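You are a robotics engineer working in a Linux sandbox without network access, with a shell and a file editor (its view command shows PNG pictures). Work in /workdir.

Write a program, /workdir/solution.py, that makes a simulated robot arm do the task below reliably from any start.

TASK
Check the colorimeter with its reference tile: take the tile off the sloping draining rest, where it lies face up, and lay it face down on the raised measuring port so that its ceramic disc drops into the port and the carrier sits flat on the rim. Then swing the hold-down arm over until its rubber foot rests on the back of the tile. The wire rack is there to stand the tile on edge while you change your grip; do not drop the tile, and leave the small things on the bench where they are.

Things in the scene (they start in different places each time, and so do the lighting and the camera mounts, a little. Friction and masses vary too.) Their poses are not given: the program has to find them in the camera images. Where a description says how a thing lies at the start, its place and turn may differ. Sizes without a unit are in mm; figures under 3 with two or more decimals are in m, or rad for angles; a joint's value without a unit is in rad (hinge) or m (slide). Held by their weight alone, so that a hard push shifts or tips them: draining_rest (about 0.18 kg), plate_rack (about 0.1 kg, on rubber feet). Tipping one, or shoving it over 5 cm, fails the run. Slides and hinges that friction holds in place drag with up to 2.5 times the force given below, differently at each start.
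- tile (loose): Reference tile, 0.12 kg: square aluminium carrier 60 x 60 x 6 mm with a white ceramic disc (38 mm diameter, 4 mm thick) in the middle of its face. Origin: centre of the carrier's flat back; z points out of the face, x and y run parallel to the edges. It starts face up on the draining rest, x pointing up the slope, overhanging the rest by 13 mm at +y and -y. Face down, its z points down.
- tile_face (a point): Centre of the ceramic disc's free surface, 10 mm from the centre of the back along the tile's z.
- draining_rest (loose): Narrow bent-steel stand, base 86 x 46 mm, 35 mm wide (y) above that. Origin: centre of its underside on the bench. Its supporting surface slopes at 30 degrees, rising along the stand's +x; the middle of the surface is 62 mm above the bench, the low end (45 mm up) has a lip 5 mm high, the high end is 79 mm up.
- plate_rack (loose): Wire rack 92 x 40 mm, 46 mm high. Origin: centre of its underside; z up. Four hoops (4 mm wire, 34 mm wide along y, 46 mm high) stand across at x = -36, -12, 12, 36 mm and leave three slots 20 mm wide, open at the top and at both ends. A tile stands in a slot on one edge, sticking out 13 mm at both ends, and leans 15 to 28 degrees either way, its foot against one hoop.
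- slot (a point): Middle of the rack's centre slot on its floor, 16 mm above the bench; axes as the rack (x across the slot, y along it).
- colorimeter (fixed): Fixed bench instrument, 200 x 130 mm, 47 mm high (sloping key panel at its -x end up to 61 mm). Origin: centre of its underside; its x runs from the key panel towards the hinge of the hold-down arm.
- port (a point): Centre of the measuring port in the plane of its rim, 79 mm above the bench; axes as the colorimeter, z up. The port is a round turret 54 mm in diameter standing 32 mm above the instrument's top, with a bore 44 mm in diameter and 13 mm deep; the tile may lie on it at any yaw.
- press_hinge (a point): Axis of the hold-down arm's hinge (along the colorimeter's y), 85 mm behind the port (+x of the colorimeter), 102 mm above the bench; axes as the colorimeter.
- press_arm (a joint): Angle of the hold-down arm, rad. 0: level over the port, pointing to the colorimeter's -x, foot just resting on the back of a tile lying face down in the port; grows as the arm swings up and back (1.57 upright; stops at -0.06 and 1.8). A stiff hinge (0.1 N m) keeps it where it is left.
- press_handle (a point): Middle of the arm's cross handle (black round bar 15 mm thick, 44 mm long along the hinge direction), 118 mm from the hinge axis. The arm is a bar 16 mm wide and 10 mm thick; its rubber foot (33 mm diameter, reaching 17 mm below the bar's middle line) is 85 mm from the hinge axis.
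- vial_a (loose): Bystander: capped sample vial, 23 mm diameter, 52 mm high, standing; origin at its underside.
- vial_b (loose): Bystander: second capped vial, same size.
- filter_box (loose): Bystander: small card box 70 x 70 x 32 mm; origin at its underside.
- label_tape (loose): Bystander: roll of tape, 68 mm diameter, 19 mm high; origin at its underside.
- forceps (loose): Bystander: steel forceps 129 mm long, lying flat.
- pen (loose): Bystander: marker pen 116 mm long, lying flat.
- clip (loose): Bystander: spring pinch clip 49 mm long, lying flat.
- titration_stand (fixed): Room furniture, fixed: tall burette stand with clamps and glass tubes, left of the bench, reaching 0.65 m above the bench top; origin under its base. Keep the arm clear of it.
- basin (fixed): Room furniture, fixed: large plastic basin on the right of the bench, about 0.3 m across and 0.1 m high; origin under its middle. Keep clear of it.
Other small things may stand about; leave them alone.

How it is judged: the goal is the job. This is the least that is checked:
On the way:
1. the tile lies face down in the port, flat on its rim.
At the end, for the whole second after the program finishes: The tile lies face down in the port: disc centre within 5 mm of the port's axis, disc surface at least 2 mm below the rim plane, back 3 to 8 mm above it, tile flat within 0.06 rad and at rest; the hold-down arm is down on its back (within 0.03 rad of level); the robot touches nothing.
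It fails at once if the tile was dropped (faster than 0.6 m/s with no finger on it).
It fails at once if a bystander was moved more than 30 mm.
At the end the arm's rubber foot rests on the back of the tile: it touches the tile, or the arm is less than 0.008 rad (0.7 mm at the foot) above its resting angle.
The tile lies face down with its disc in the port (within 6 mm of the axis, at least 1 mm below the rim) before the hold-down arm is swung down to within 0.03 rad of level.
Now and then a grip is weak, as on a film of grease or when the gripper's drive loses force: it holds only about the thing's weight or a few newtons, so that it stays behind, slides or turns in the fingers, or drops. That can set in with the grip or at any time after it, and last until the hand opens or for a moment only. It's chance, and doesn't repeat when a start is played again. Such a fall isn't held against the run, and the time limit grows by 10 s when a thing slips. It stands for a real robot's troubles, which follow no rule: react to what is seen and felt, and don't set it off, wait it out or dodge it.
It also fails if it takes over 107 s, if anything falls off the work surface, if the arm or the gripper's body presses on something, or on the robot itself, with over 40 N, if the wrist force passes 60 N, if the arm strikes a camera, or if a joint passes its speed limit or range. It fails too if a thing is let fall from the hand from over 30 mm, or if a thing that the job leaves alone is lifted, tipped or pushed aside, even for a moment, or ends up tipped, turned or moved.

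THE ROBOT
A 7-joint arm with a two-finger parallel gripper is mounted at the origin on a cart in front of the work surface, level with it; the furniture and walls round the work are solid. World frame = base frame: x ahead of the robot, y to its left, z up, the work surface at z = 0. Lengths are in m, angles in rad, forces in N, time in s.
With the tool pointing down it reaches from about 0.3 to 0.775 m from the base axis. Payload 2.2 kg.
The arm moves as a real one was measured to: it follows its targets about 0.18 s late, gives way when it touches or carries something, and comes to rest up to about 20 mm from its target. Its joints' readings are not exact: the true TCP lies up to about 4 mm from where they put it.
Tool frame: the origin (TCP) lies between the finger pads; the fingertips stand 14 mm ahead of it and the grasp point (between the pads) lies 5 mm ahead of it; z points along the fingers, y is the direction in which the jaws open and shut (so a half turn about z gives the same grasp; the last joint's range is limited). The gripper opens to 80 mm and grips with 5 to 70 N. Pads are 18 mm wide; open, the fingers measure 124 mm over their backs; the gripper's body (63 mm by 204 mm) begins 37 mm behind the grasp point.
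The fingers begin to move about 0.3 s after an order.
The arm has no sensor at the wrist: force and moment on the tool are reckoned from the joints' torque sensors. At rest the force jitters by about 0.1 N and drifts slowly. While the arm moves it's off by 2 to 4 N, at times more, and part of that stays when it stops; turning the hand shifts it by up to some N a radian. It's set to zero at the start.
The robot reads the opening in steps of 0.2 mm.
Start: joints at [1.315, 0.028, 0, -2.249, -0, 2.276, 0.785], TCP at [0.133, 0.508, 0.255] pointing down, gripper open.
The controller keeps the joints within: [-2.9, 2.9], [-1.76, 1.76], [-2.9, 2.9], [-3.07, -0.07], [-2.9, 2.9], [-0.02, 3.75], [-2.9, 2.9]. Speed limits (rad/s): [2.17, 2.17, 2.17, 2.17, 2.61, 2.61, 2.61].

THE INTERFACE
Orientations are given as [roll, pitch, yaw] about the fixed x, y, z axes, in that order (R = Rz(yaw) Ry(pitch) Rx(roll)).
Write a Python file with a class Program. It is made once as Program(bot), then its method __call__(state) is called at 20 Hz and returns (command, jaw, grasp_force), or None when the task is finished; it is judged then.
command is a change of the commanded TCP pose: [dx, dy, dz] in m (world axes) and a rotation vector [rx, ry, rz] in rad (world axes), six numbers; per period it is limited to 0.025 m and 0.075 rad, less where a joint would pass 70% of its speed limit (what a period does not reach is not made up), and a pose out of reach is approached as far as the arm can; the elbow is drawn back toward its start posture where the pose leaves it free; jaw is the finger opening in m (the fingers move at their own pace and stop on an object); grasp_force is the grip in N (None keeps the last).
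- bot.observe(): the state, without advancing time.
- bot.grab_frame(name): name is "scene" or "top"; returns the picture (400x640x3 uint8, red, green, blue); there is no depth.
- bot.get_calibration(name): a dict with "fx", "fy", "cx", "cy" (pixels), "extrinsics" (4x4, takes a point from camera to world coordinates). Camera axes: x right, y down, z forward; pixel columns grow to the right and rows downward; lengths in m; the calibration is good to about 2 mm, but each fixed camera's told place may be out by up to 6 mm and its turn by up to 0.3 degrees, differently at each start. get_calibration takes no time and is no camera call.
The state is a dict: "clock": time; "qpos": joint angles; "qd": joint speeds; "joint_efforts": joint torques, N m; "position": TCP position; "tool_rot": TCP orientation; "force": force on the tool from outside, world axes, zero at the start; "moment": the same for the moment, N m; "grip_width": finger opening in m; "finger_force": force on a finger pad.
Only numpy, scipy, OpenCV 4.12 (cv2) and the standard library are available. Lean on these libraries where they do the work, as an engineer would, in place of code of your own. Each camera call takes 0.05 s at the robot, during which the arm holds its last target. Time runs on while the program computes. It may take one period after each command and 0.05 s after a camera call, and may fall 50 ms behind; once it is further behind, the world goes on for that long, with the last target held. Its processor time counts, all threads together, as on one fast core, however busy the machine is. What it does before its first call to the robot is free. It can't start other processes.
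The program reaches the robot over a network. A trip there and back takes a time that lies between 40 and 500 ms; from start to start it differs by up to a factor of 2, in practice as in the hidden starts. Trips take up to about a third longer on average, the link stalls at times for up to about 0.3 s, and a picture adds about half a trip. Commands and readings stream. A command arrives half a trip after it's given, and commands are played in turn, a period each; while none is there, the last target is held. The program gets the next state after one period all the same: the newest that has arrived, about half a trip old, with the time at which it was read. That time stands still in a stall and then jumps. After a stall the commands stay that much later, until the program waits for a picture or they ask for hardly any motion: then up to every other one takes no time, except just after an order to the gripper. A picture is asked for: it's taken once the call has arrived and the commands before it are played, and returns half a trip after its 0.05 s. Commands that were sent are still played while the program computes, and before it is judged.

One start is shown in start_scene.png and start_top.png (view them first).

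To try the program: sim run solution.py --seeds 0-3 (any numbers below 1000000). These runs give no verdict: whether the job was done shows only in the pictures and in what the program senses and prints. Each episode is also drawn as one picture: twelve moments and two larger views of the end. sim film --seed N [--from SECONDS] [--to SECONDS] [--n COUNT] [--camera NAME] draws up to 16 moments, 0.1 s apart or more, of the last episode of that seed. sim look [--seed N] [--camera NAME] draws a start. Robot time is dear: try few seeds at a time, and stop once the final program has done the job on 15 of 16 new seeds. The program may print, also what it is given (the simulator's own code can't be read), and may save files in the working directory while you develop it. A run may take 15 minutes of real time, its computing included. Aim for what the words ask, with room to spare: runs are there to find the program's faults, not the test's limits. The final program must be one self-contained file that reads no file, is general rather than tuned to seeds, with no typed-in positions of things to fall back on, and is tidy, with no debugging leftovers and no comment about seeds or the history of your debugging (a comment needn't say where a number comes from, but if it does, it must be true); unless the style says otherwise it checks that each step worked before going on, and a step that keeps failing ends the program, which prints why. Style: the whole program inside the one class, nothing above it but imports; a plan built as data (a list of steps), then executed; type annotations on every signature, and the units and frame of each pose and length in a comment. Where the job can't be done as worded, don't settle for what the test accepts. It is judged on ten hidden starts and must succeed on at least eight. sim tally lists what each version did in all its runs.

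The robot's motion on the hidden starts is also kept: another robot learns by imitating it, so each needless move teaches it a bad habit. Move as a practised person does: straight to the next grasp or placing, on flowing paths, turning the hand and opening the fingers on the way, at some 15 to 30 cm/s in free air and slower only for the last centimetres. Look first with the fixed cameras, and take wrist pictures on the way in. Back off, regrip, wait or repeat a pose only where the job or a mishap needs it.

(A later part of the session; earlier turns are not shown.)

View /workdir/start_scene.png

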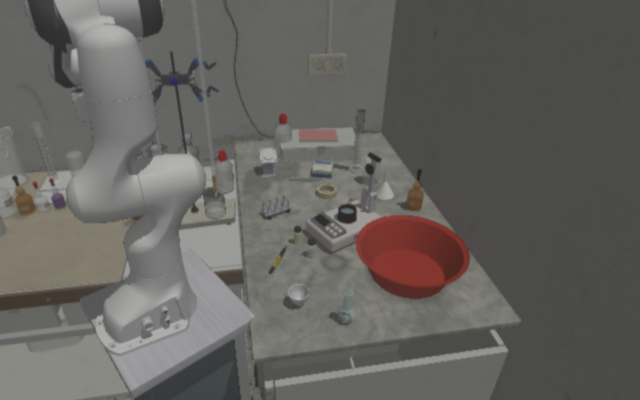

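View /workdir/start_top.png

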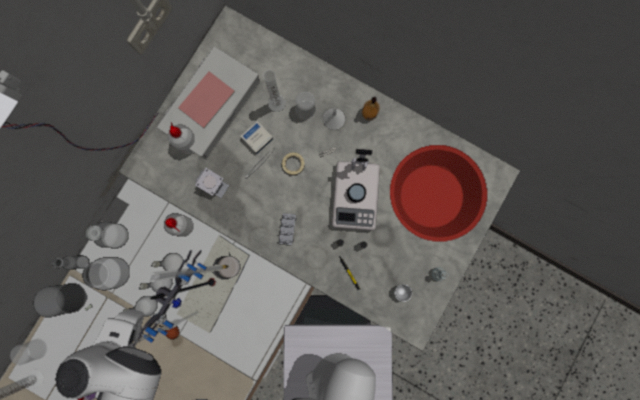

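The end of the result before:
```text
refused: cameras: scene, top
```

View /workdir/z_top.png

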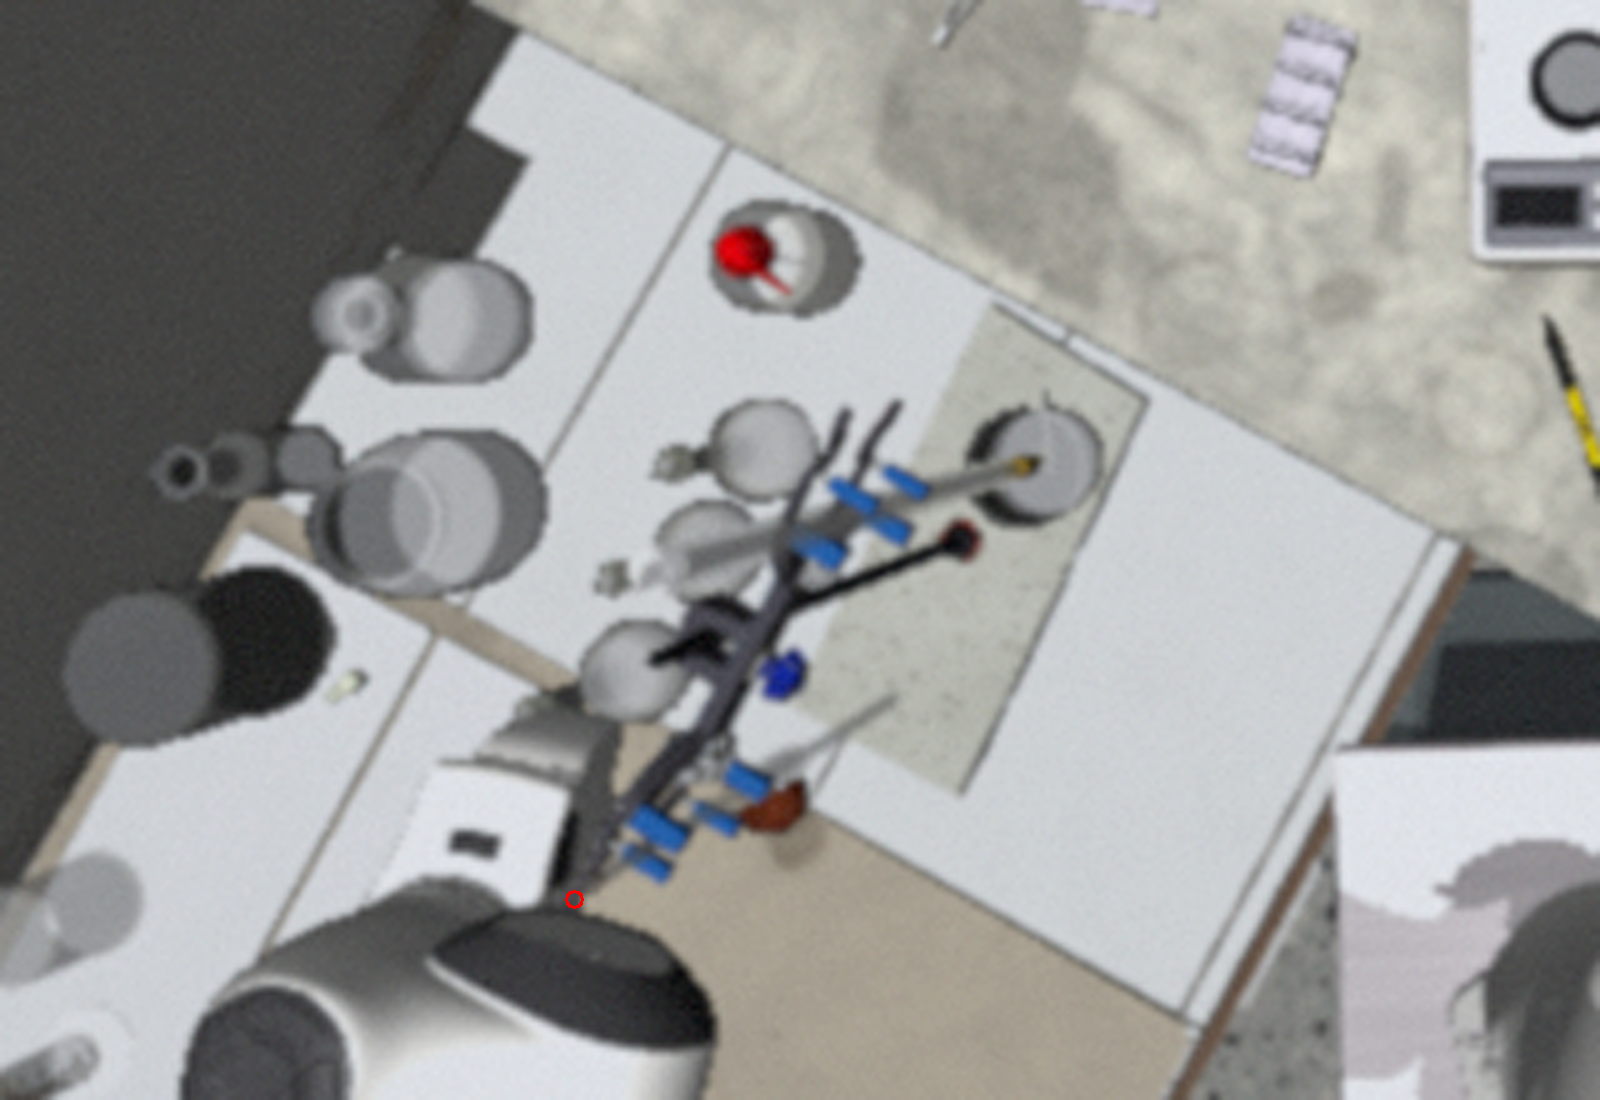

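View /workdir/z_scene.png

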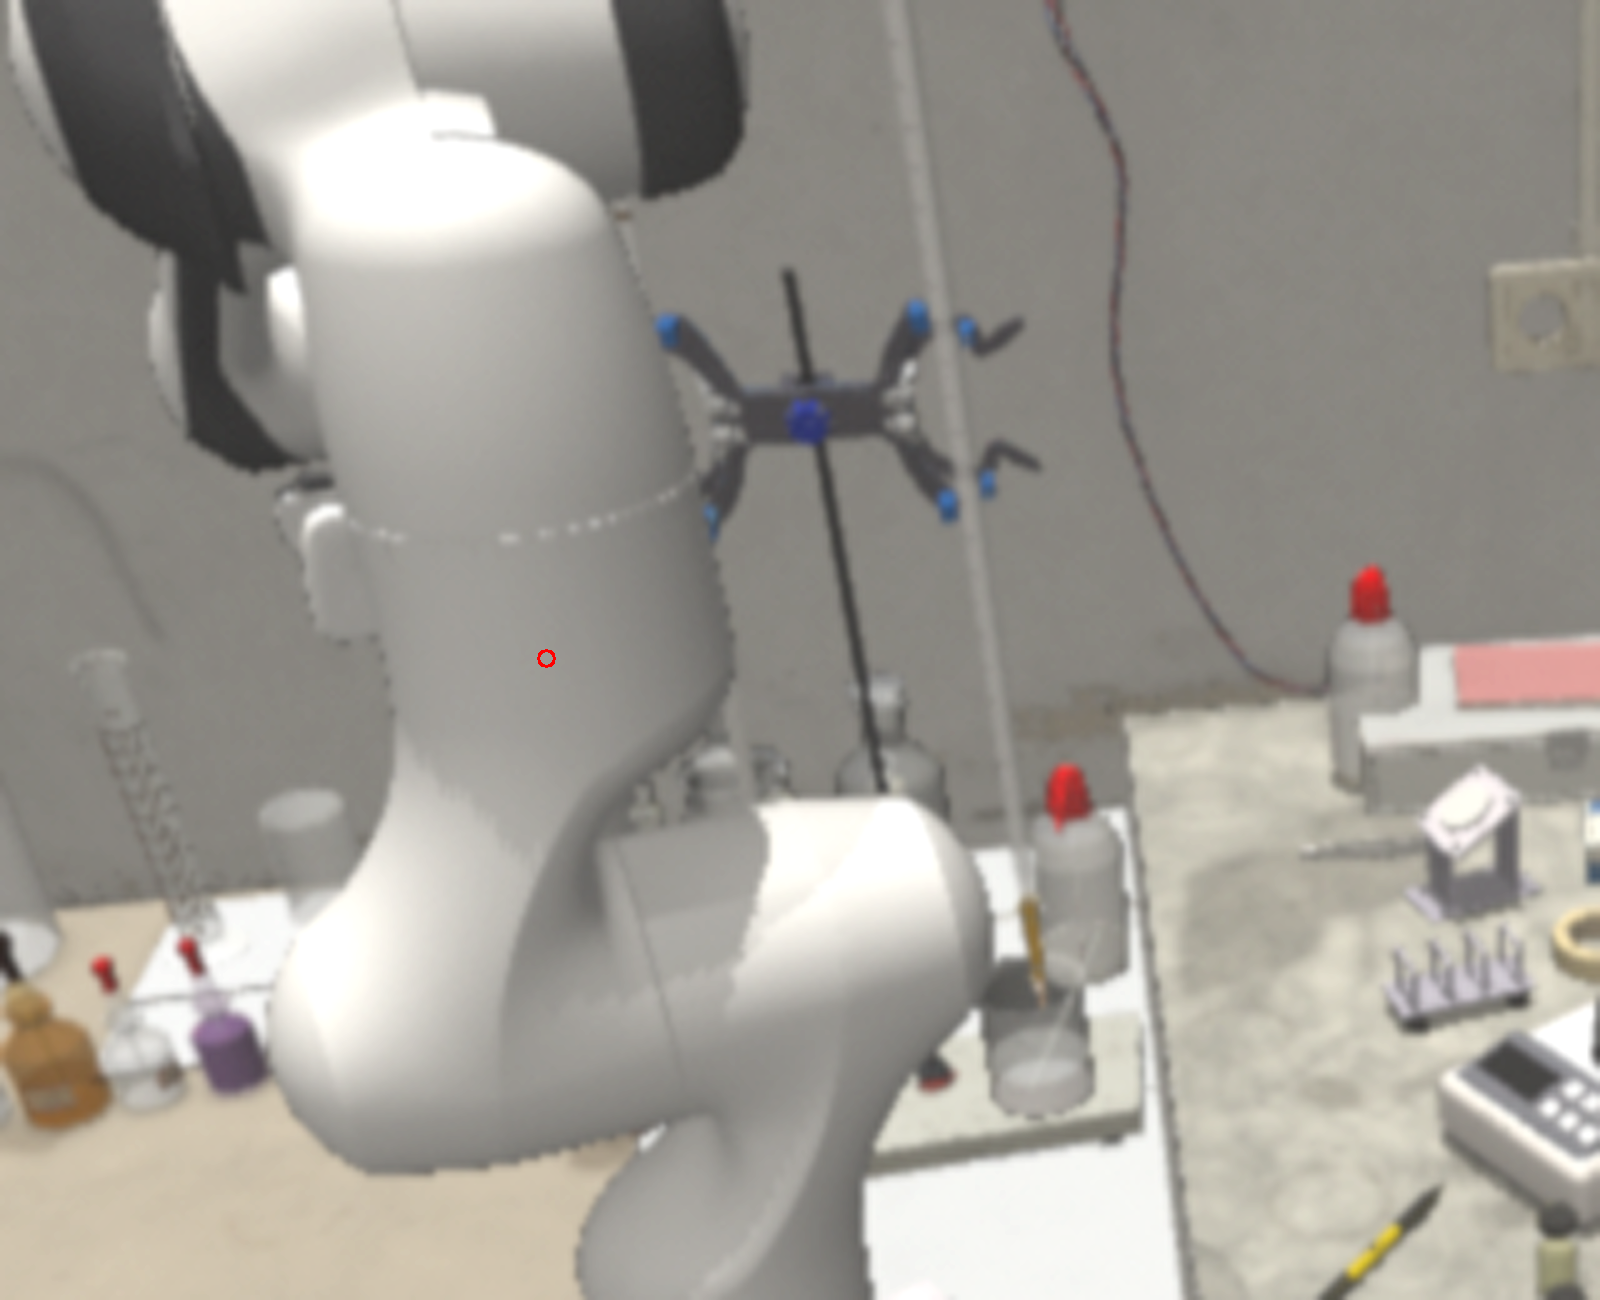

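```bash
cd /workdir; cat >> common.py <<'E'
def ray(c,uv):
    T=c['extrinsics']; d=T[:3,:3]@[(uv[0]-c['cx'])/c['fx'],(uv[1]-c['cy'])/c['fy'],1]; return T[:3,3],d/np.linalg.norm(d)
def tri(d,a,b):
    A=np.zeros((3,3));B=np.zeros(3);L=[ray(d['top_cal'],a),ray(d['scene_cal'],b)]
    for o,v in L: M=np.eye(3)-np.outer(v,v);A+=M;B+=M@o
    P=np.linalg.solve(A,B); return P,np.linalg.norm(np.cross(P-L[0][0],L[0][1]))
def atz(c,uv,z):
    o,v=ray(c,uv); return o+v*(z-o[2])/v[2]
E
cat > t3.py <<'E'
from common import *
d=load(4)
T=lambda u,v:(u/5+19.5,v/5+179.5); S=lambda u,v:(u/5-.5,v/5-.5)
for n,a,b in [('rod base',(960,540),(935,1075)),('rod top',(655,660),(788,270)),('knob',(783,675),(807,422)),('blue UR',(820,550),(917,315)),('blue UR2',(853,495),(966,330)),('blue LR',(888,527),(948,503)),('blue LR2',(905,482),(988,485)),('lever U',(845,412),(1020,322)),('lever L',(897,405),(1038,465)),('blue UL',(660,828),(668,328)),('blue LL',(745,780),(710,517)),('tip',(1030,465),(1042,1000)),('bottle',(742,250),(1068,775))]:
    P,e=tri(d,T(*a),S(*b)); print(n,P.round(3),round(e,4),'r',np.hypot(*P[:2]).round(3),'az',np.arctan2(P[1],P[0]).round(2))
for z in (.6,.65,.7): print(atz(d['top_cal'],T(680,560),z), atz(d['top_cal'],T(645,865),z-.3))
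print('bottle2',tri(d,(175,131),S(1370,575)))
ims=[ortho(load(s)['top'][0],load(s)['top_cal'],0.3,0.0,0.45,0.15,0.65,0.00125) for s in range(12)]
cv2.imwrite('z.png',np.vstack([np.hstack(ims[i:i+4]) for i in range(0,12,4)])[...,::-1])
E
python3 t3.py
```

View /workdir/z.png

```text
rod base [ 0.27   0.392 -0.047] 0.0016 r 0.476 az 0.97
rod top [0.271 0.391 0.471] 0.0021 r 0.476 az 0.97
knob [0.254 0.363 0.4  ] 0.002 r 0.443 az 0.96
blue UR [0.31  0.332 0.453] 0.0018 r 0.454 az 0.82
blue UR2 [0.331 0.321 0.444] 0.0016 r 0.461 az 0.77
blue LR [0.31  0.332 0.35 ] 0.0014 r 0.454 az 0.82
blue LR2 [0.33  0.322 0.358] 0.0012 r 0.461 az 0.77
lever U [0.364 0.325 0.44 ] 0.0012 r 0.488 az 0.73
lever L [0.364 0.324 0.361] 0.0015 r 0.488 az 0.73
blue UL [0.203 0.396 0.453] 0.0018 r 0.445 az 1.1
blue LL [0.203 0.395 0.352] 0.0013 r 0.444 az 1.1
tip [0.32  0.334 0.018] 0.0016 r 0.462 az 0.81
bottle [0.446 0.486 0.075] 0.0025 r 0.659 az 0.83
[0.3221553  0.33562035 0.6       ] [0.15799158 0.45642214 0.3       ]
[0.32658326 0.31813966 0.65      ] [0.16863812 0.43822205 0.35      ]
[0.33101123 0.30065896 0.7       ] [0.17928466 0.42002197 0.4       ]
bottle2 (array([0.69674099, 0.44307087, 0.16707647]), np.float64(0.013633187141297192))
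```

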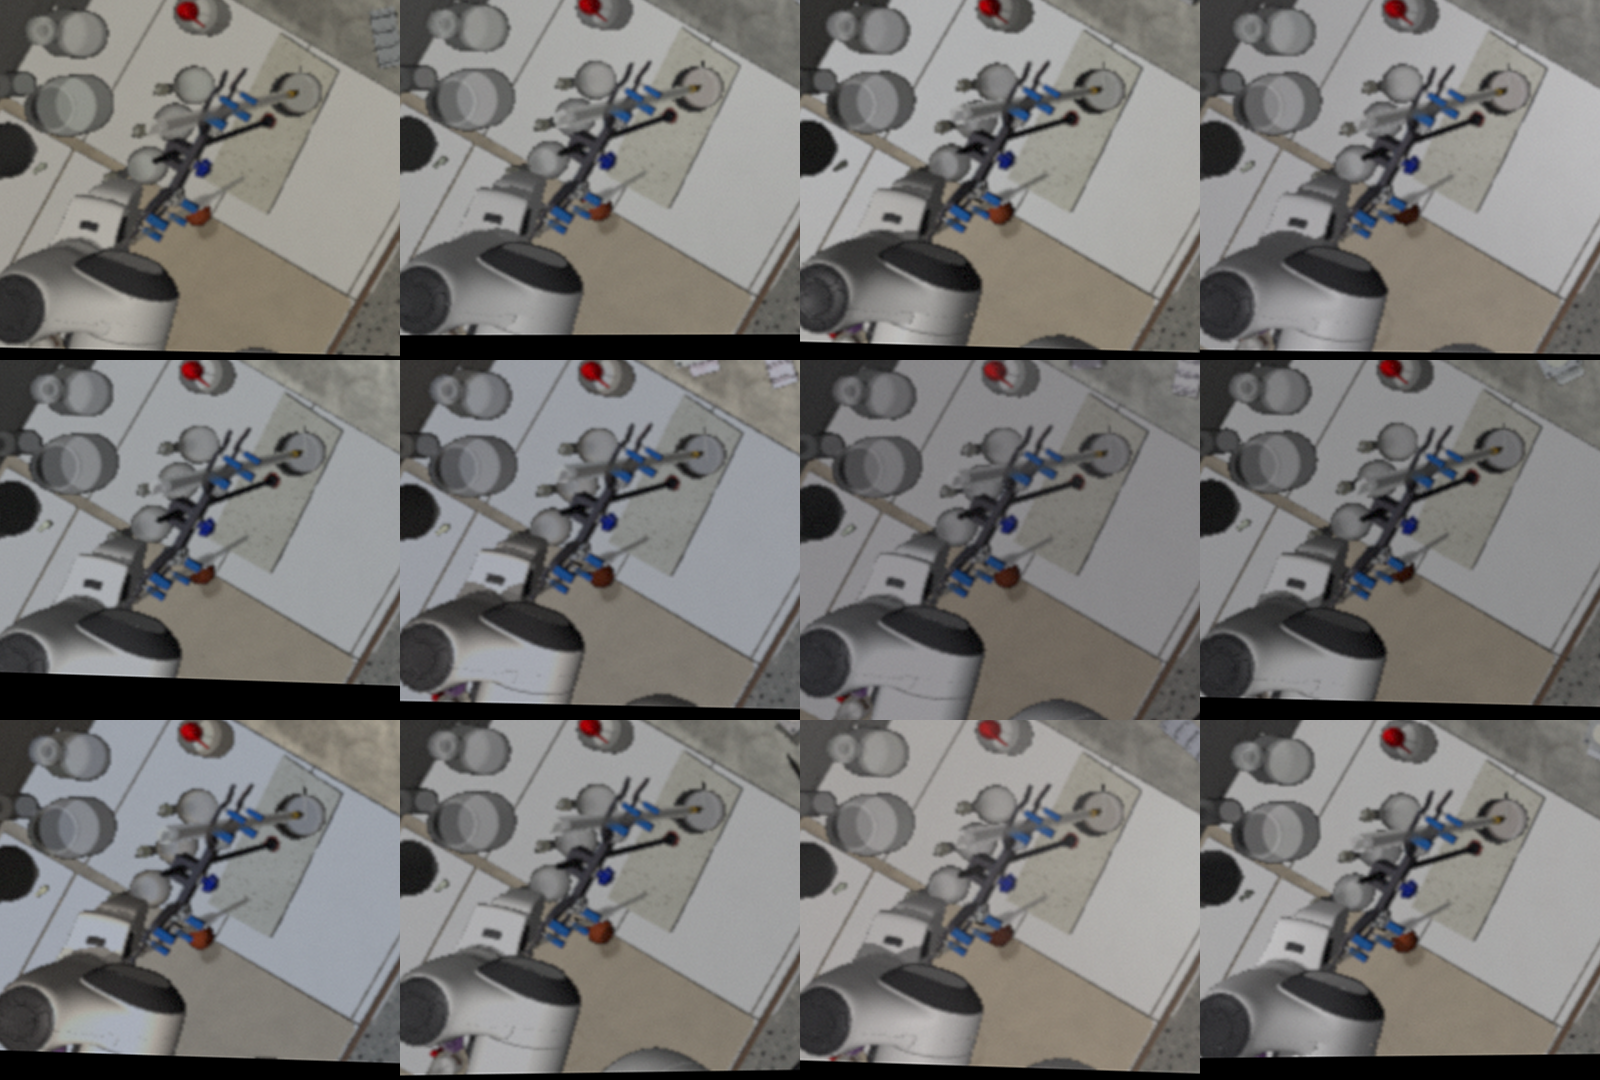

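```bash
cd /workdir; cat > kin.py <<'E'
import numpy as np
from scipy.spatial.transform import Rotation as Ro
A=[0,0,0,.0825,-.0825,0,.088];D=[.333,0,.316,0,.384,0,0];AL=np.array([0,-1,1,1,-1,1,1])*np.pi/2
Q0=np.array([1.315,0.028,0,-2.249,0,2.276,0.785])
def fk(q,L=0.2054):
    T=np.eye(4);F=[]
    for a,d,al,t in zip(A,D,AL,q):
        c,s,ca,sa=np.cos(t),np.sin(t),np.cos(al),np.sin(al)
        T=T@np.array([[c,-s,0,a],[s*ca,c*ca,-sa,-d*sa],[s*sa,c*sa,ca,d*ca],[0,0,0,1]]);F.append(T)
    c=np.sqrt(.5);F.append(T@np.array([[c,c,0,0],[-c,c,0,0],[0,0,1,L],[0,0,0,1]]));return np.array(F)
def jac(F):
    z=F[:7,:3,2];return np.vstack([np.cross(z,F[7,:3,3]-F[:7,:3,3]).T,z.T])
E
python3 - <<'E'
import sys; sys.path.insert(0,'/workdir')
from kin import *; from common import *
st=load(0)['st']; F=fk(st['qpos']); print(F[7],st['position'],Ro.from_matrix(F[7,:3,:3]).as_euler('xyz'),st['tool_rot']); print(fk(Q0)[7])
E
cat > exp1.py <<'E'
import numpy as np, pickle, time
from scipy.spatial.transform import Rotation as Ro
from scipy.interpolate import CubicSpline
def pose(az,r,z,yaw,tilt):
    return np.array([r*np.cos(az),r*np.sin(az),z]), Ro.from_euler('ZYX',[yaw,-tilt,np.pi])
class Program:
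    def __init__(s,bot):
        s.bot=bot; s.g=s.run(); s.log=[]; s.pics=[]; s.jaw=.08
        s.x=np.array([1.315,.5248,.2548,1.315,0]); s.p,s.R=pose(*s.x)
    def go(s,pts,T):
        cs=CubicSpline([0]+T,[s.x]+pts,bc_type='clamped')
        for t in np.arange(.05,T[-1]+.01,.05):
            s.x=cs(t); p,R=pose(*s.x); c=np.r_[p-s.p,(R*s.R.inv()).as_rotvec()]; s.p,s.R=p,R; yield c
    def wait(s,T,pic=True):
        for _ in range(int(T*20)): yield np.zeros(6)
        if pic: s.pics.append(({n:s.bot.grab_frame(n) for n in('top','scene')},s.bot.observe()))
    def run(s):
        yield from s.go([[1.48,.48,.28,1.48,0],[1.48,.35,.3,1.48,0],[1.0,.31,.3,1.,0],[.45,.35,.28,.45,0],[.35,.55,.2,.35,-.6]],[.9,1.7,2.6,3.6,5.2])
        yield from s.wait(1.5)
        yield from s.go([[.35,.55,.17,.35,-.6]],[.8]); yield from s.wait(1.2,False)
        yield from s.go([[.35,.555,.17,.35,-.6]],[.3]); yield from s.wait(1.2,False)
        yield from s.go([[.35,.55,.17,.35,-.6]],[.3]); yield from s.wait(1.2,False)
        yield from s.go([[.36,.55,.17,.35,-.6]],[.3]); s.jaw=.06; yield from s.wait(1.2,False)
        yield from s.go([[.36,.55,.175,.35,-.6]],[.3]); yield from s.wait(1.2)
        yield from s.go([[.35,.45,.17,.35,.7]],[2]); yield from s.wait(1.5)
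        s.jaw=.08
        yield from s.go([[.35,.45,.17,.35,-.6]],[2]); yield from s.wait(1.5)
        yield from s.go([[.0,.52,.2,.0,.8]],[2.2]); yield from s.wait(1.5)
    def __call__(s,st):
        c=next(s.g,None)
        s.log.append((st,s.p.copy(),s.R.as_matrix(),s.jaw))
        if c is None:
            pickle.dump(dict(log=s.log,pics=s.pics,cal={n:s.bot.get_calibration(n) for n in('top','scene')}),open('data/exp1.pkl','wb')); return None
        return c,s.jaw,20
E
```

```text
[[ 2.53012797e-01  9.67462066e-01 -1.29440876e-03  1.32696359e-01]
 [ 9.67449478e-01 -2.53016108e-01 -4.93522641e-03  5.07396663e-01]
 [-5.10215060e-03 -3.59964551e-06 -9.99986984e-01  2.52257154e-01]
 [ 0.00000000e+00  0.00000000e+00  0.00000000e+00  1.00000000e+00]] [0.1326961  0.50739568 0.25205716] [-3.14158905  0.00510217  1.31499981] [-3.14158906  0.00510217  1.31499865]
[[ 2.52630550e-01  9.67562784e-01 -2.53015863e-04  1.32784402e-01]
 [ 9.67562300e-01 -2.52630677e-01 -9.67461958e-04  5.07730448e-01]
 [-9.99999754e-04 -3.98163320e-07 -9.99999500e-01  2.54650261e-01]
 [ 0.00000000e+00  0.00000000e+00  0.00000000e+00  1.00000000e+00]]
```

```bash
cd /workdir; sed -i 's/L=0.2054/L=0.2056/' kin.py; cat >> kin.py <<'E'
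def ikstep(q,p,R,k=0.05):
    for i in range(3):
        F=fk(q);J=jac(F);e=np.r_[p-F[7,:3,3],Ro.from_matrix(R@F[7,:3,:3].T).as_rotvec()]
        Ji=J.T@np.linalg.inv(J@J.T+1e-5*np.eye(6)); q=q+Ji@e+(k if i==0 else 0)*(np.eye(7)-Ji@J)@(Q0-q)
    return q
CAP=[(2,(0,0,-.22),(0,0,-.07),.06),(3,(0,0,-.06),(0,0,.06),.06),(4,(0,0,-.31),(0,0,-.21),.06),(4,(0,.08,-.2),(0,.08,-.0),.03),(4,(0,0,0),(0,.08,0),.05),(5,(0,0,-.0),(.088,0,0),.05),(6,(0,0,-.04),(0,0,.08),.045),(6,(.04,.04,.08),(.04,.04,.08),.03),(7,(0,-.075,-.065),(0,.075,-.065),.035),(7,(0,-.05,-.01),(0,.05,-.01),.02)]
def balls(q):
    F=fk(q);o=[]
    for i,(k,a,b,r) in enumerate(CAP):
        for t in np.linspace(0,1,8): o.append(np.r_[F[k,:3,:3]@(np.array(a)*(1-t)+t*np.array(b))+F[k,:3,3],r,i])
    return np.array(o)
seg=lambda a,b:np.linspace(a,b,30)
STAND=np.vstack([seg((.27,.391,0),(.27,.391,.47)),seg((.32,.33,0),(.32,.33,.65)),seg((.192,.402,0.05),(.192,.402,.6)),seg((.364,.325,.44),(.168,.443,.44)),seg((.364,.325,.36),(.168,.443,.36)),[[.254,.363,.4]]])
def clear(q):
    b=balls(q);d=np.linalg.norm(b[:,None,:3]-STAND,axis=2).min(1)-b[:,3]-.007;return d.min(),int(b[d.argmin(),4])
E
cat > t4.py <<'E'
from kin import *; import exp1
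class B:
    def grab_frame(s,n):pass
    def observe(s):pass
P=exp1.Program(B());q=Q0.copy();print(clear(q))
for i,c in enumerate(P.g):
    q1=ikstep(q,P.p,P.R.as_matrix())
    if i%6==0 and np.abs(c).max()>0: print(i,q.round(2),np.round(clear(q),3),np.abs(q1-q).max().round(3)*20,np.linalg.norm(c[:3]).round(3)*20)
    q=q1
E
python3 t4.py
```

```text
(np.float64(-0.002573975308213434), 5)
0 [ 1.32  0.03  0.   -2.25  0.    2.28  0.78] [-3.e-03  5.e+00] 0.02 0.02
6 [ 1.33  0.01  0.01 -2.26 -0.    2.27  0.79] [0.012 5.   ] 0.1 0.1
12 [ 1.36 -0.04  0.05 -2.29  0.    2.25  0.78] [0.014 8.   ] 0.26 0.14
18 [ 1.4  -0.14  0.08 -2.37  0.01  2.23  0.77] [0.017 8.   ] 0.45999999999999996 0.16
24 [ 1.43 -0.3   0.1  -2.51  0.03  2.21  0.76] [0.032 8.   ] 0.6 0.18
30 [ 1.43 -0.48  0.08 -2.65  0.05  2.17  0.75] [0.058 8.   ] 0.5800000000000001 0.18
36 [ 1.4  -0.63  0.05 -2.75  0.03  2.12  0.76] [0.065 8.   ] 0.36 0.16
42 [ 1.31 -0.71 -0.   -2.8  -0.    2.08  0.79] [0.078 8.   ] 0.36 0.18
48 [ 1.19 -0.74 -0.06 -2.82 -0.05  2.07  0.82] [0.076 5.   ] 0.43999999999999995 0.2
54 [ 1.06 -0.75 -0.12 -2.83 -0.1   2.09  0.87] [0.084 6.   ] 0.45999999999999996 0.2
60 [ 0.92 -0.76 -0.18 -2.84 -0.14  2.12  0.9 ] [0.087 8.   ] 0.43999999999999995 0.18
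66 [ 0.8  -0.71 -0.23 -2.83 -0.18  2.16  0.93] [0.086 8.   ] 0.32 0.18
72 [ 0.74 -0.58 -0.29 -2.75 -0.19  2.19  0.94] [0.075 8.   ] 0.64 0.16
78 [ 0.74 -0.35 -0.36 -2.59 -0.14  2.15  0.9 ] [0.075 8.   ] 0.8599999999999999 0.18
84 [ 0.77 -0.08 -0.43 -2.36 -0.04  2.04  0.81] [0.065 4.   ] 0.94 0.18
90 [ 0.77  0.2  -0.45 -2.08  0.08  1.86  0.72] [0.054 4.   ] 0.94 0.16
96 [ 0.72  0.42 -0.42 -1.82  0.14  1.68  0.67] [0.057 3.   ] 0.74 0.12
102 [ 0.68  0.55 -0.39 -1.65  0.16  1.56  0.67] [0.052 3.   ] 0.2 0.02
138 [ 0.64  0.55 -0.34 -1.64  0.14  1.56  0.68] [0.056 3.   ] 0.08 0.04
144 [ 0.63  0.57 -0.34 -1.65  0.15  1.59  0.68] [0.053 3.   ] 0.1 0.06
174 [ 0.62  0.59 -0.33 -1.66  0.15  1.61  0.68] [0.05 3.  ] 0.04 0.0
204 [ 0.62  0.6  -0.32 -1.63  0.15  1.6   0.68] [0.05 3.  ] 0.04 0.0
234 [ 0.62  0.59 -0.33 -1.66  0.15  1.61  0.68] [0.05 3.  ] 0.02 0.0
264 [ 0.63  0.59 -0.32 -1.66  0.15  1.61  0.68] [0.047 3.   ] 0.02 0.0
294 [ 0.63  0.58 -0.33 -1.66  0.15  1.6   0.69] [0.049 3.   ] 0.08 0.0
300 [ 0.65  0.51 -0.33 -1.77  0.14  1.72  0.69] [0.048 3.   ] 0.8 0.04
306 [ 0.7   0.34 -0.36 -2.03  0.13  2.02  0.7 ] [0.047 3.   ] 1.24 0.06
312 [ 0.75  0.16 -0.39 -2.33  0.09  2.43  0.72] [0.04 4.  ] 1.48 0.08
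318 [ 0.78  0.03 -0.42 -2.6   0.04  2.88  0.76] [0.075 4.   ] 1.52 0.08
324 [-0.08  0.03  0.48 -2.79  0.2   3.31  0.62] [0.084 8.   ] 1.5 0.06
330 [ 0.1   0.08  0.26 -2.88  0.05  3.63  0.73] [0.083 8.   ] 0.74 0.02
366 [ 0.68  0.1  -0.34 -2.9  -0.07  3.68  0.86] [0.083 8.   ] 0.42000000000000004 0.0
372 [ 0.72  0.02 -0.38 -2.87 -0.04  3.45  0.82] [0.083 8.   ] 1.1600000000000001 0.0
378 [ 0.05 -0.05  0.32 -2.77  0.09  3.05  0.72] [0.084 8.   ] 1.44 0.0
384 [ 0.24 -0.02  0.11 -2.6   0.    2.62  0.78] [0.078 4.   ] 1.3800000000000001 0.0
390 [ 0.4   0.09 -0.05 -2.39  0.    2.24  0.78] [0.055 4.   ] 1.12 0.0
396 [ 0.5   0.21 -0.16 -2.2   0.03  1.95  0.76] [0.047 4.   ] 0.74 0.0
402 [ 0.57  0.29 -0.23 -2.1   0.06  1.79  0.74] [0.051 4.   ] 0.2 0.0
438 [ 0.73  0.3  -0.4  -2.11  0.1   1.82  0.7 ] [0.052 4.   ] 0.38 0.04
444 [ 0.73  0.22 -0.44 -2.21  0.09  1.99  0.71] [0.065 4.   ] 0.8 0.08
450 [ 0.73  0.11 -0.49 -2.35  0.07  2.27  0.74] [0.091 4.   ] 1.12 0.12
456 [ 0.71  0.02 -0.54 -2.51  0.02  2.63  0.77] [0.123 4.   ] 1.3 0.12
462 [ 0.69  0.01 -0.58 -2.64  0.04  3.03  0.76] [0.153 4.   ] 1.3 0.12
468 [-1.26 -0.    1.38 -2.8   0.04  3.36  0.81] [0.164 4.   ] 46.660000000000004 0.08
474 [ 0.68  0.14 -0.61 -2.3   2.84  3.1  -1.95] [0.223 2.   ] 1.6800000000000002 0.04
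```

```bash
cd /workdir; sed -i 's/\[.35,.45,.17,.35,.7\]/[.35,.48,.17,.35,.45]/; s/\[.0,.52,.2,.0,.8\]/[.0,.58,.2,.0,.75]/; s/\[\[1.48,.48,.28,1.48,0\],\[1.48,.35/[[1.5,.50,.28,1.5,0],[1.5,.35/' exp1.py; python3 t4.py | tail -22; sim run exp1.py --seeds 12; ls pics
```

```text
264 [ 0.63  0.59 -0.32 -1.66  0.15  1.61  0.68] [0.047 3.   ] 0.02 0.0
294 [ 0.63  0.58 -0.33 -1.66  0.15  1.6   0.69] [0.049 3.   ] 0.06 0.0
300 [ 0.65  0.52 -0.33 -1.74  0.14  1.7   0.69] [0.048 3.   ] 0.64 0.02
306 [ 0.69  0.39 -0.35 -1.95  0.13  1.94  0.69] [0.047 3.   ] 1.0 0.04
312 [ 0.73  0.24 -0.38 -2.2   0.11  2.26  0.71] [0.04 4.  ] 1.1600000000000001 0.06
318 [ 0.77  0.11 -0.41 -2.43  0.09  2.62  0.73] [0.049 4.   ] 1.1600000000000001 0.06
324 [ 0.79  0.05 -0.43 -2.61  0.08  2.94  0.73] [0.073 4.   ] 0.94 0.04
330 [ 0.77  0.04 -0.37 -2.71  0.24  3.17  0.6 ] [0.076 4.   ] 1.24 0.02
366 [ 0.66  0.04 -0.24 -2.72  0.31  3.21  0.54] [0.073 4.   ] 1.1 0.0
372 [ 0.79  0.02 -0.43 -2.69  0.05  3.05  0.75] [0.088 4.   ] 0.8200000000000001 0.02
378 [ 0.8   0.01 -0.45 -2.59  0.01  2.76  0.77] [0.077 4.   ] 1.06 0.02
384 [ 0.81  0.06 -0.46 -2.46  0.04  2.44  0.75] [0.059 4.   ] 1.06 0.02
390 [ 0.8   0.16 -0.46 -2.3   0.08  2.14  0.72] [0.044 4.   ] 0.8799999999999999 0.02
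396 [ 0.79  0.26 -0.45 -2.17  0.1   1.91  0.7 ] [0.044 4.   ] 0.5800000000000001 0.02
402 [ 0.77  0.32 -0.44 -2.1   0.11  1.79  0.69] [0.049 3.   ] 0.14 0.0
438 [ 0.76  0.3  -0.43 -2.11  0.11  1.81  0.69] [0.052 4.   ] 0.36 0.06
444 [ 0.75  0.25 -0.45 -2.17  0.11  1.97  0.7 ] [0.067 4.   ] 0.74 0.1
450 [ 0.73  0.17 -0.49 -2.28  0.1   2.23  0.71] [0.089 4.   ] 1.04 0.14
456 [ 0.71  0.12 -0.53 -2.39  0.11  2.56  0.71] [0.115 4.   ] 1.2 0.16
462 [ 0.66  0.13 -0.53 -2.47  0.23  2.92  0.61] [0.134 4.   ] 1.1400000000000001 0.14
468 [ 0.21  0.18 -0.03 -2.46  0.73  3.24  0.17] [0.142 4.   ] 4.16 0.12
474 [-0.37  0.27  0.49 -2.49  0.47  3.49  0.33] [0.161 4.   ] 1.12 0.04
seed 12: ran (30.22 s)
  peaks (forces smoothed over 0.04 s; joint_speed as a share of its limit): {'wrist_N': 1.51, 'joint_speed': 0.48}
seed 12 drawn, picture: /workdir/pics/film_25_12.png
1 run
film_25_12.png
look_1.png
```

View /workdir/pics/film_25_12.png

```bash
cd /workdir; cat >> common.py <<'E'
def plot(series,fn,W=1600,H=220):
    out=[]
    cols=[(0,0,220),(0,150,0),(220,0,0),(0,160,200),(180,0,180),(160,160,0),(0,0,0)]
    for name,t,Y in series:
        Y=np.asarray(Y,float).reshape(len(t),-1); im=np.full((H,W,3),255,np.uint8); lo,hi=Y.min(),Y.max()+1e-9
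        X=lambda t_:(60+(t_-t[0])/(t[-1]-t[0])*(W-70))
        y=lambda v:H-15-(v-lo)/(hi-lo)*(H-30)
        for v in np.linspace(lo,hi,5): cv2.putText(im,'%.3g'%v,(0,int(y(v))+4),0,.4,(0,0,0)); cv2.line(im,(60,int(y(v))),(W,int(y(v))),(230,230,230))
        if lo<0<hi: cv2.line(im,(60,int(y(0))),(W,int(y(0))),(150,150,150))
        for s in range(int(t[0])+1,int(t[-1])+1): cv2.line(im,(int(X(s)),0),(int(X(s)),H),(230,230,230)); cv2.putText(im,str(s),(int(X(s)),H-2),0,.35,(0,0,0))
        for k in range(Y.shape[1]): cv2.polylines(im,[np.c_[X(np.array(t)),y(Y[:,k])].astype(np.int32)],False,cols[k%7],1,cv2.LINE_AA)
        cv2.putText(im,name,(70,14),0,.5,(0,0,0)); out.append(im)
    cv2.imwrite(fn,np.vstack(out))
E
cat > t5.py <<'E'
from common import *; from kin import *
d=pickle.load(open('data/exp1.pkl','rb'));L=d['log']
t=np.array([l[0]['clock'] for l in L]);g=lambda k:np.array([l[0][k] for l in L]);pc=np.array([l[1] for l in L]);Rc=Ro.from_matrix([l[2] for l in L])
i=np.arange(len(t))*.05
re=(Ro.from_euler('xyz',g('tool_rot'))*Rc.inv()).as_rotvec()
plot([('t-i',i,t-i),('pos err mm',i,np.clip((g('position')-pc)*1e3,-20,20)),('rot err',i,np.clip(re,-.06,.06)),('q',i,g('qpos')),('F',i,g('force')),('M',i,g('moment')),('w',i,np.c_[g('grip_width'),[l[3] for l in L]])],'z.png')
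for k in range(0,len(t),12): print(k,g('qpos')[k].round(3),((g('position')-pc)[k]*1e3).round(1),re[k].round(3))
E
python3 t5.py
```

View /workdir/z.png

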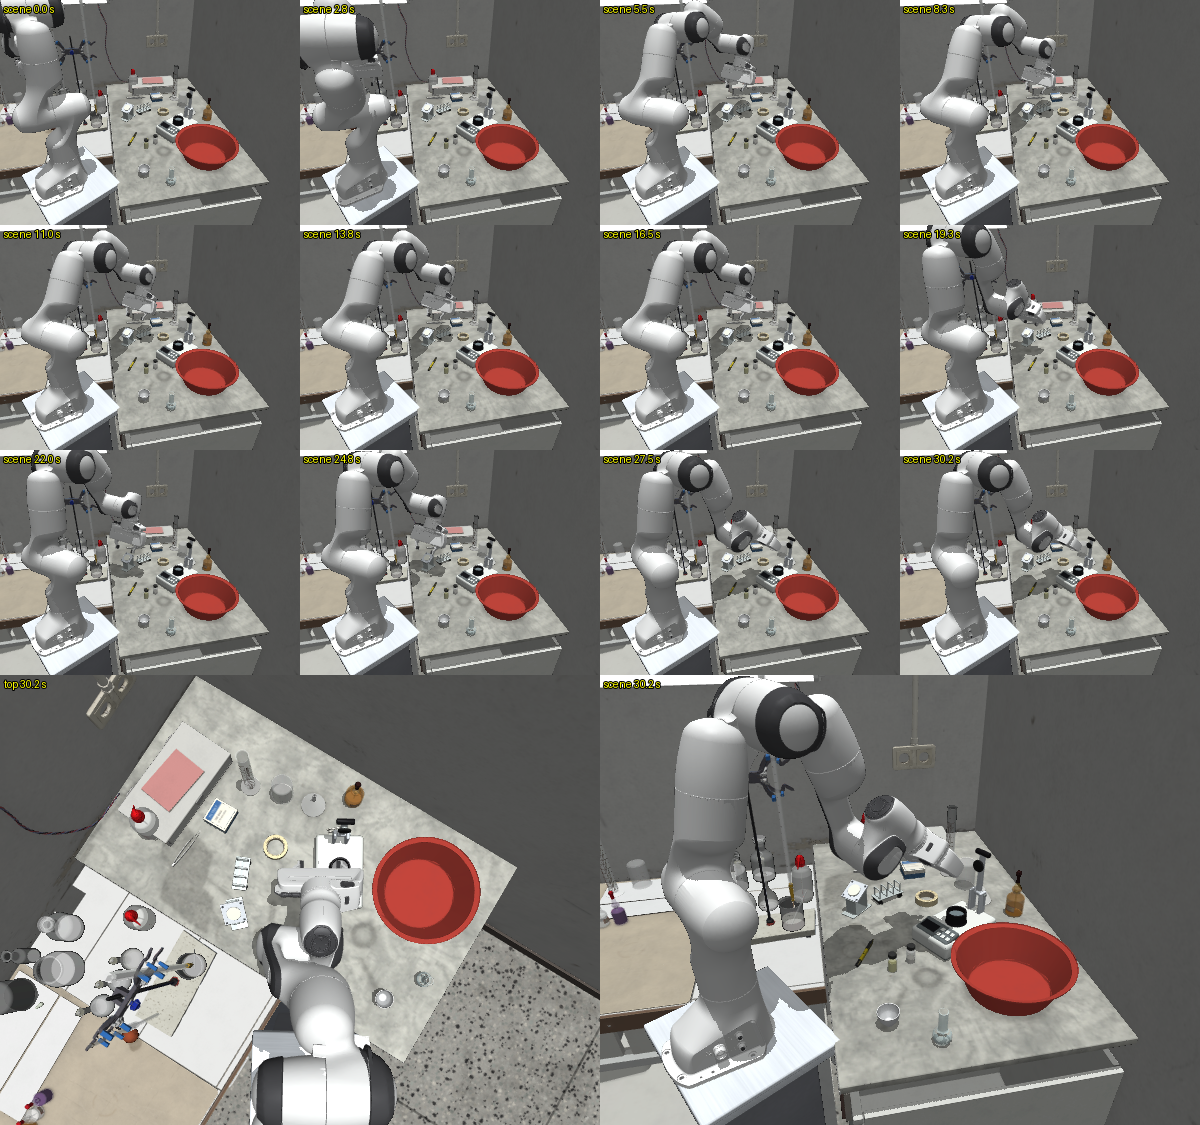

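```text
0 [ 1.315  0.032  0.    -2.249  0.     2.277  0.785] [ 0.4 -0.6 -2.9] [-0.005  0.001 -0.001]
12 [ 1.325  0.032  0.005 -2.249 -0.     2.277  0.785] [ 55.   -7.5 -18.4] [-0.004  0.001 -0.109]
24 [ 1.409 -0.003  0.069 -2.255 -0.     2.254  0.785] [ 39.2  80.5 -25.3] [-0.    -0.    -0.062]
36 [ 1.462 -0.328  0.085 -2.54   0.016  2.202  0.785] [-29.7  90.2 -13.1] [-0.009 -0.013  0.105]
48 [ 1.378 -0.658 -0.006 -2.777  0.008  2.105  0.786] [-76.7  46.   -4.1] [-0.004  0.012  0.272]
60 [ 1.116 -0.705 -0.123 -2.811 -0.082  2.094  0.835] [-67.7  59.1  -1.4] [-0.032  0.038  0.3  ]
72 [ 0.877 -0.713 -0.206 -2.824 -0.152  2.133  0.887] [-72.9  51.4  13.5] [ 0.021 -0.021  0.264]
84 [ 0.697 -0.571 -0.279 -2.762 -0.17   2.19   0.902] [-105.7   -3.5   34.1] [ 0.109 -0.235  0.106]
96 [ 0.646 -0.031 -0.307 -2.324 -0.014  2.021  0.814] [-81.3 -31.7  30. ] [ 0.078 -0.255 -0.019]
108 [ 0.56   0.423 -0.234 -1.809  0.06   1.681  0.753] [-20.2 -10.5   0.5] [-0.009 -0.067 -0.012]
120 [ 0.506  0.519 -0.177 -1.677  0.061  1.601  0.753] [-3.2 -0.3 -7.5] [-0.014 -0.019 -0.007]
132 [ 0.473  0.519 -0.141 -1.675  0.061  1.601  0.753] [-3.5  1.5 -8.1] [ 0.002 -0.013 -0.008]
144 [ 0.443  0.519 -0.107 -1.674  0.051  1.601  0.753] [-3.4  2.  14.4] [ 0.01  -0.009 -0.003]
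156 [ 0.424  0.559 -0.085 -1.674  0.045  1.623  0.753] [-4.7  1.  -2.1] [0.006 0.01  0.001]
168 [ 0.41   0.563 -0.07  -1.674  0.039  1.626  0.753] [-4.7  0.7 -4.3] [0.008 0.012 0.004]
180 [ 0.4    0.563 -0.058 -1.674  0.034  1.626  0.753] [-9.4 -1.1 -4.4] [0.01  0.013 0.007]
192 [ 0.393  0.564 -0.049 -1.667  0.03   1.626  0.754] [-7.1 -0.2 -3.2] [0.013 0.009 0.008]
204 [ 0.387  0.564 -0.043 -1.666  0.027  1.626  0.756] [-6.8 -0.1 -3.4] [0.013 0.009 0.008]
216 [ 0.383  0.564 -0.038 -1.666  0.025  1.626  0.758] [-2.4  1.4 -3.4] [0.013 0.009 0.008]
228 [ 0.38   0.564 -0.034 -1.666  0.023  1.626  0.759] [-2.4  1.4 -3.5] [0.012 0.009 0.008]
240 [ 0.377  0.564 -0.031 -1.666  0.022  1.626  0.76 ] [-0.5 -3.7 -3.5] [0.012 0.009 0.008]
252 [ 0.377  0.564 -0.022 -1.666  0.022  1.626  0.769] [-2.3  1.  -3.5] [0.012 0.009 0.009]
264 [ 0.377  0.564 -0.022 -1.666  0.022  1.626  0.769] [-2.3  1.  -3.9] [0.012 0.009 0.009]
276 [ 0.377  0.564 -0.022 -1.666  0.022  1.626  0.769] [-2.3  1.  -8.5] [0.012 0.009 0.009]
288 [ 0.377  0.564 -0.022 -1.666  0.022  1.626  0.769] [-2.3  1.1 -8.5] [0.012 0.009 0.009]
300 [ 0.377  0.564 -0.022 -1.666  0.022  1.626  0.769] [ 2.8  3.6 -8.1] [-0.017  0.089  0.009]
312 [ 0.377  0.474 -0.022 -1.817  0.022  1.848  0.77 ] [ 31.4  15.2 -10.4] [-0.101  0.312  0.009]
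324 [ 0.377  0.191 -0.021 -2.316  0.022  2.511  0.77 ] [31.9 14.6 -8.6] [-0.099  0.294  0.005]
336 [ 0.377  0.081 -0.021 -2.663  0.021  3.122  0.77 ] [ 9.4  4.4 -9.4] [-0.024  0.067  0.002]
348 [ 0.377  0.077 -0.02  -2.71   0.02   3.223  0.77 ] [ 3.4  2.  -8.8] [-0.006  0.012  0.001]
360 [ 0.377  0.076 -0.02  -2.71   0.02   3.223  0.77 ] [ 3.4  2.  -8.7] [-0.006  0.012  0.001]
372 [ 0.377  0.076 -0.02  -2.71   0.02   3.223  0.77 ] [ 7.   3.3 -8.7] [ 0.041 -0.115  0.002]
384 [ 0.375  0.029 -0.019 -2.641  0.02   2.881  0.77 ] [  3.8   3.7 -10.6] [ 0.117 -0.304  0.002]
396 [ 0.372  0.076 -0.019 -2.401  0.02   2.26   0.77 ] [-3.7  2.2  0.9] [ 0.116 -0.275  0.001]
408 [ 0.371  0.254 -0.019 -2.159  0.018  1.862  0.77 ] [-6.8  1.1 -4.5] [ 0.032 -0.041  0.002]
420 [ 0.37   0.282 -0.019 -2.125  0.018  1.824  0.77 ] [-4.8  1.7 -6.2] [ 0.02  -0.011  0.002]
432 [ 0.37   0.282 -0.019 -2.125  0.018  1.824  0.77 ] [-4.8  1.7 -6.2] [ 0.02  -0.01   0.002]
444 [ 0.367  0.282 -0.019 -2.124  0.018  1.825  0.77 ] [-30.8  18.2 -10.6] [-0.046  0.186  0.055]
456 [ 0.309  0.217 -0.043 -2.206  0.018  2.148  0.77 ] [-37.8  46.4 -18.7] [-0.078  0.389  0.106]
468 [ 0.224  0.137 -0.092 -2.428  0.018  2.822  0.77 ] [-29.   48.  -15.2] [-0.036  0.344  0.093]
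480 [-0.017  0.216  0.057 -2.522  0.1    3.413  0.711] [-8.5  9.4 -2.7] [0.004 0.076 0.005]
492 [-0.046  0.254  0.068 -2.522  0.083  3.513  0.711] [-3.5  0.5 -4.2] [-0.004  0.014 -0.002]
504 [-0.046  0.254  0.067 -2.522  0.074  3.513  0.711] [-3.4  1.2 -4.1] [-0.007  0.014  0.005]
```

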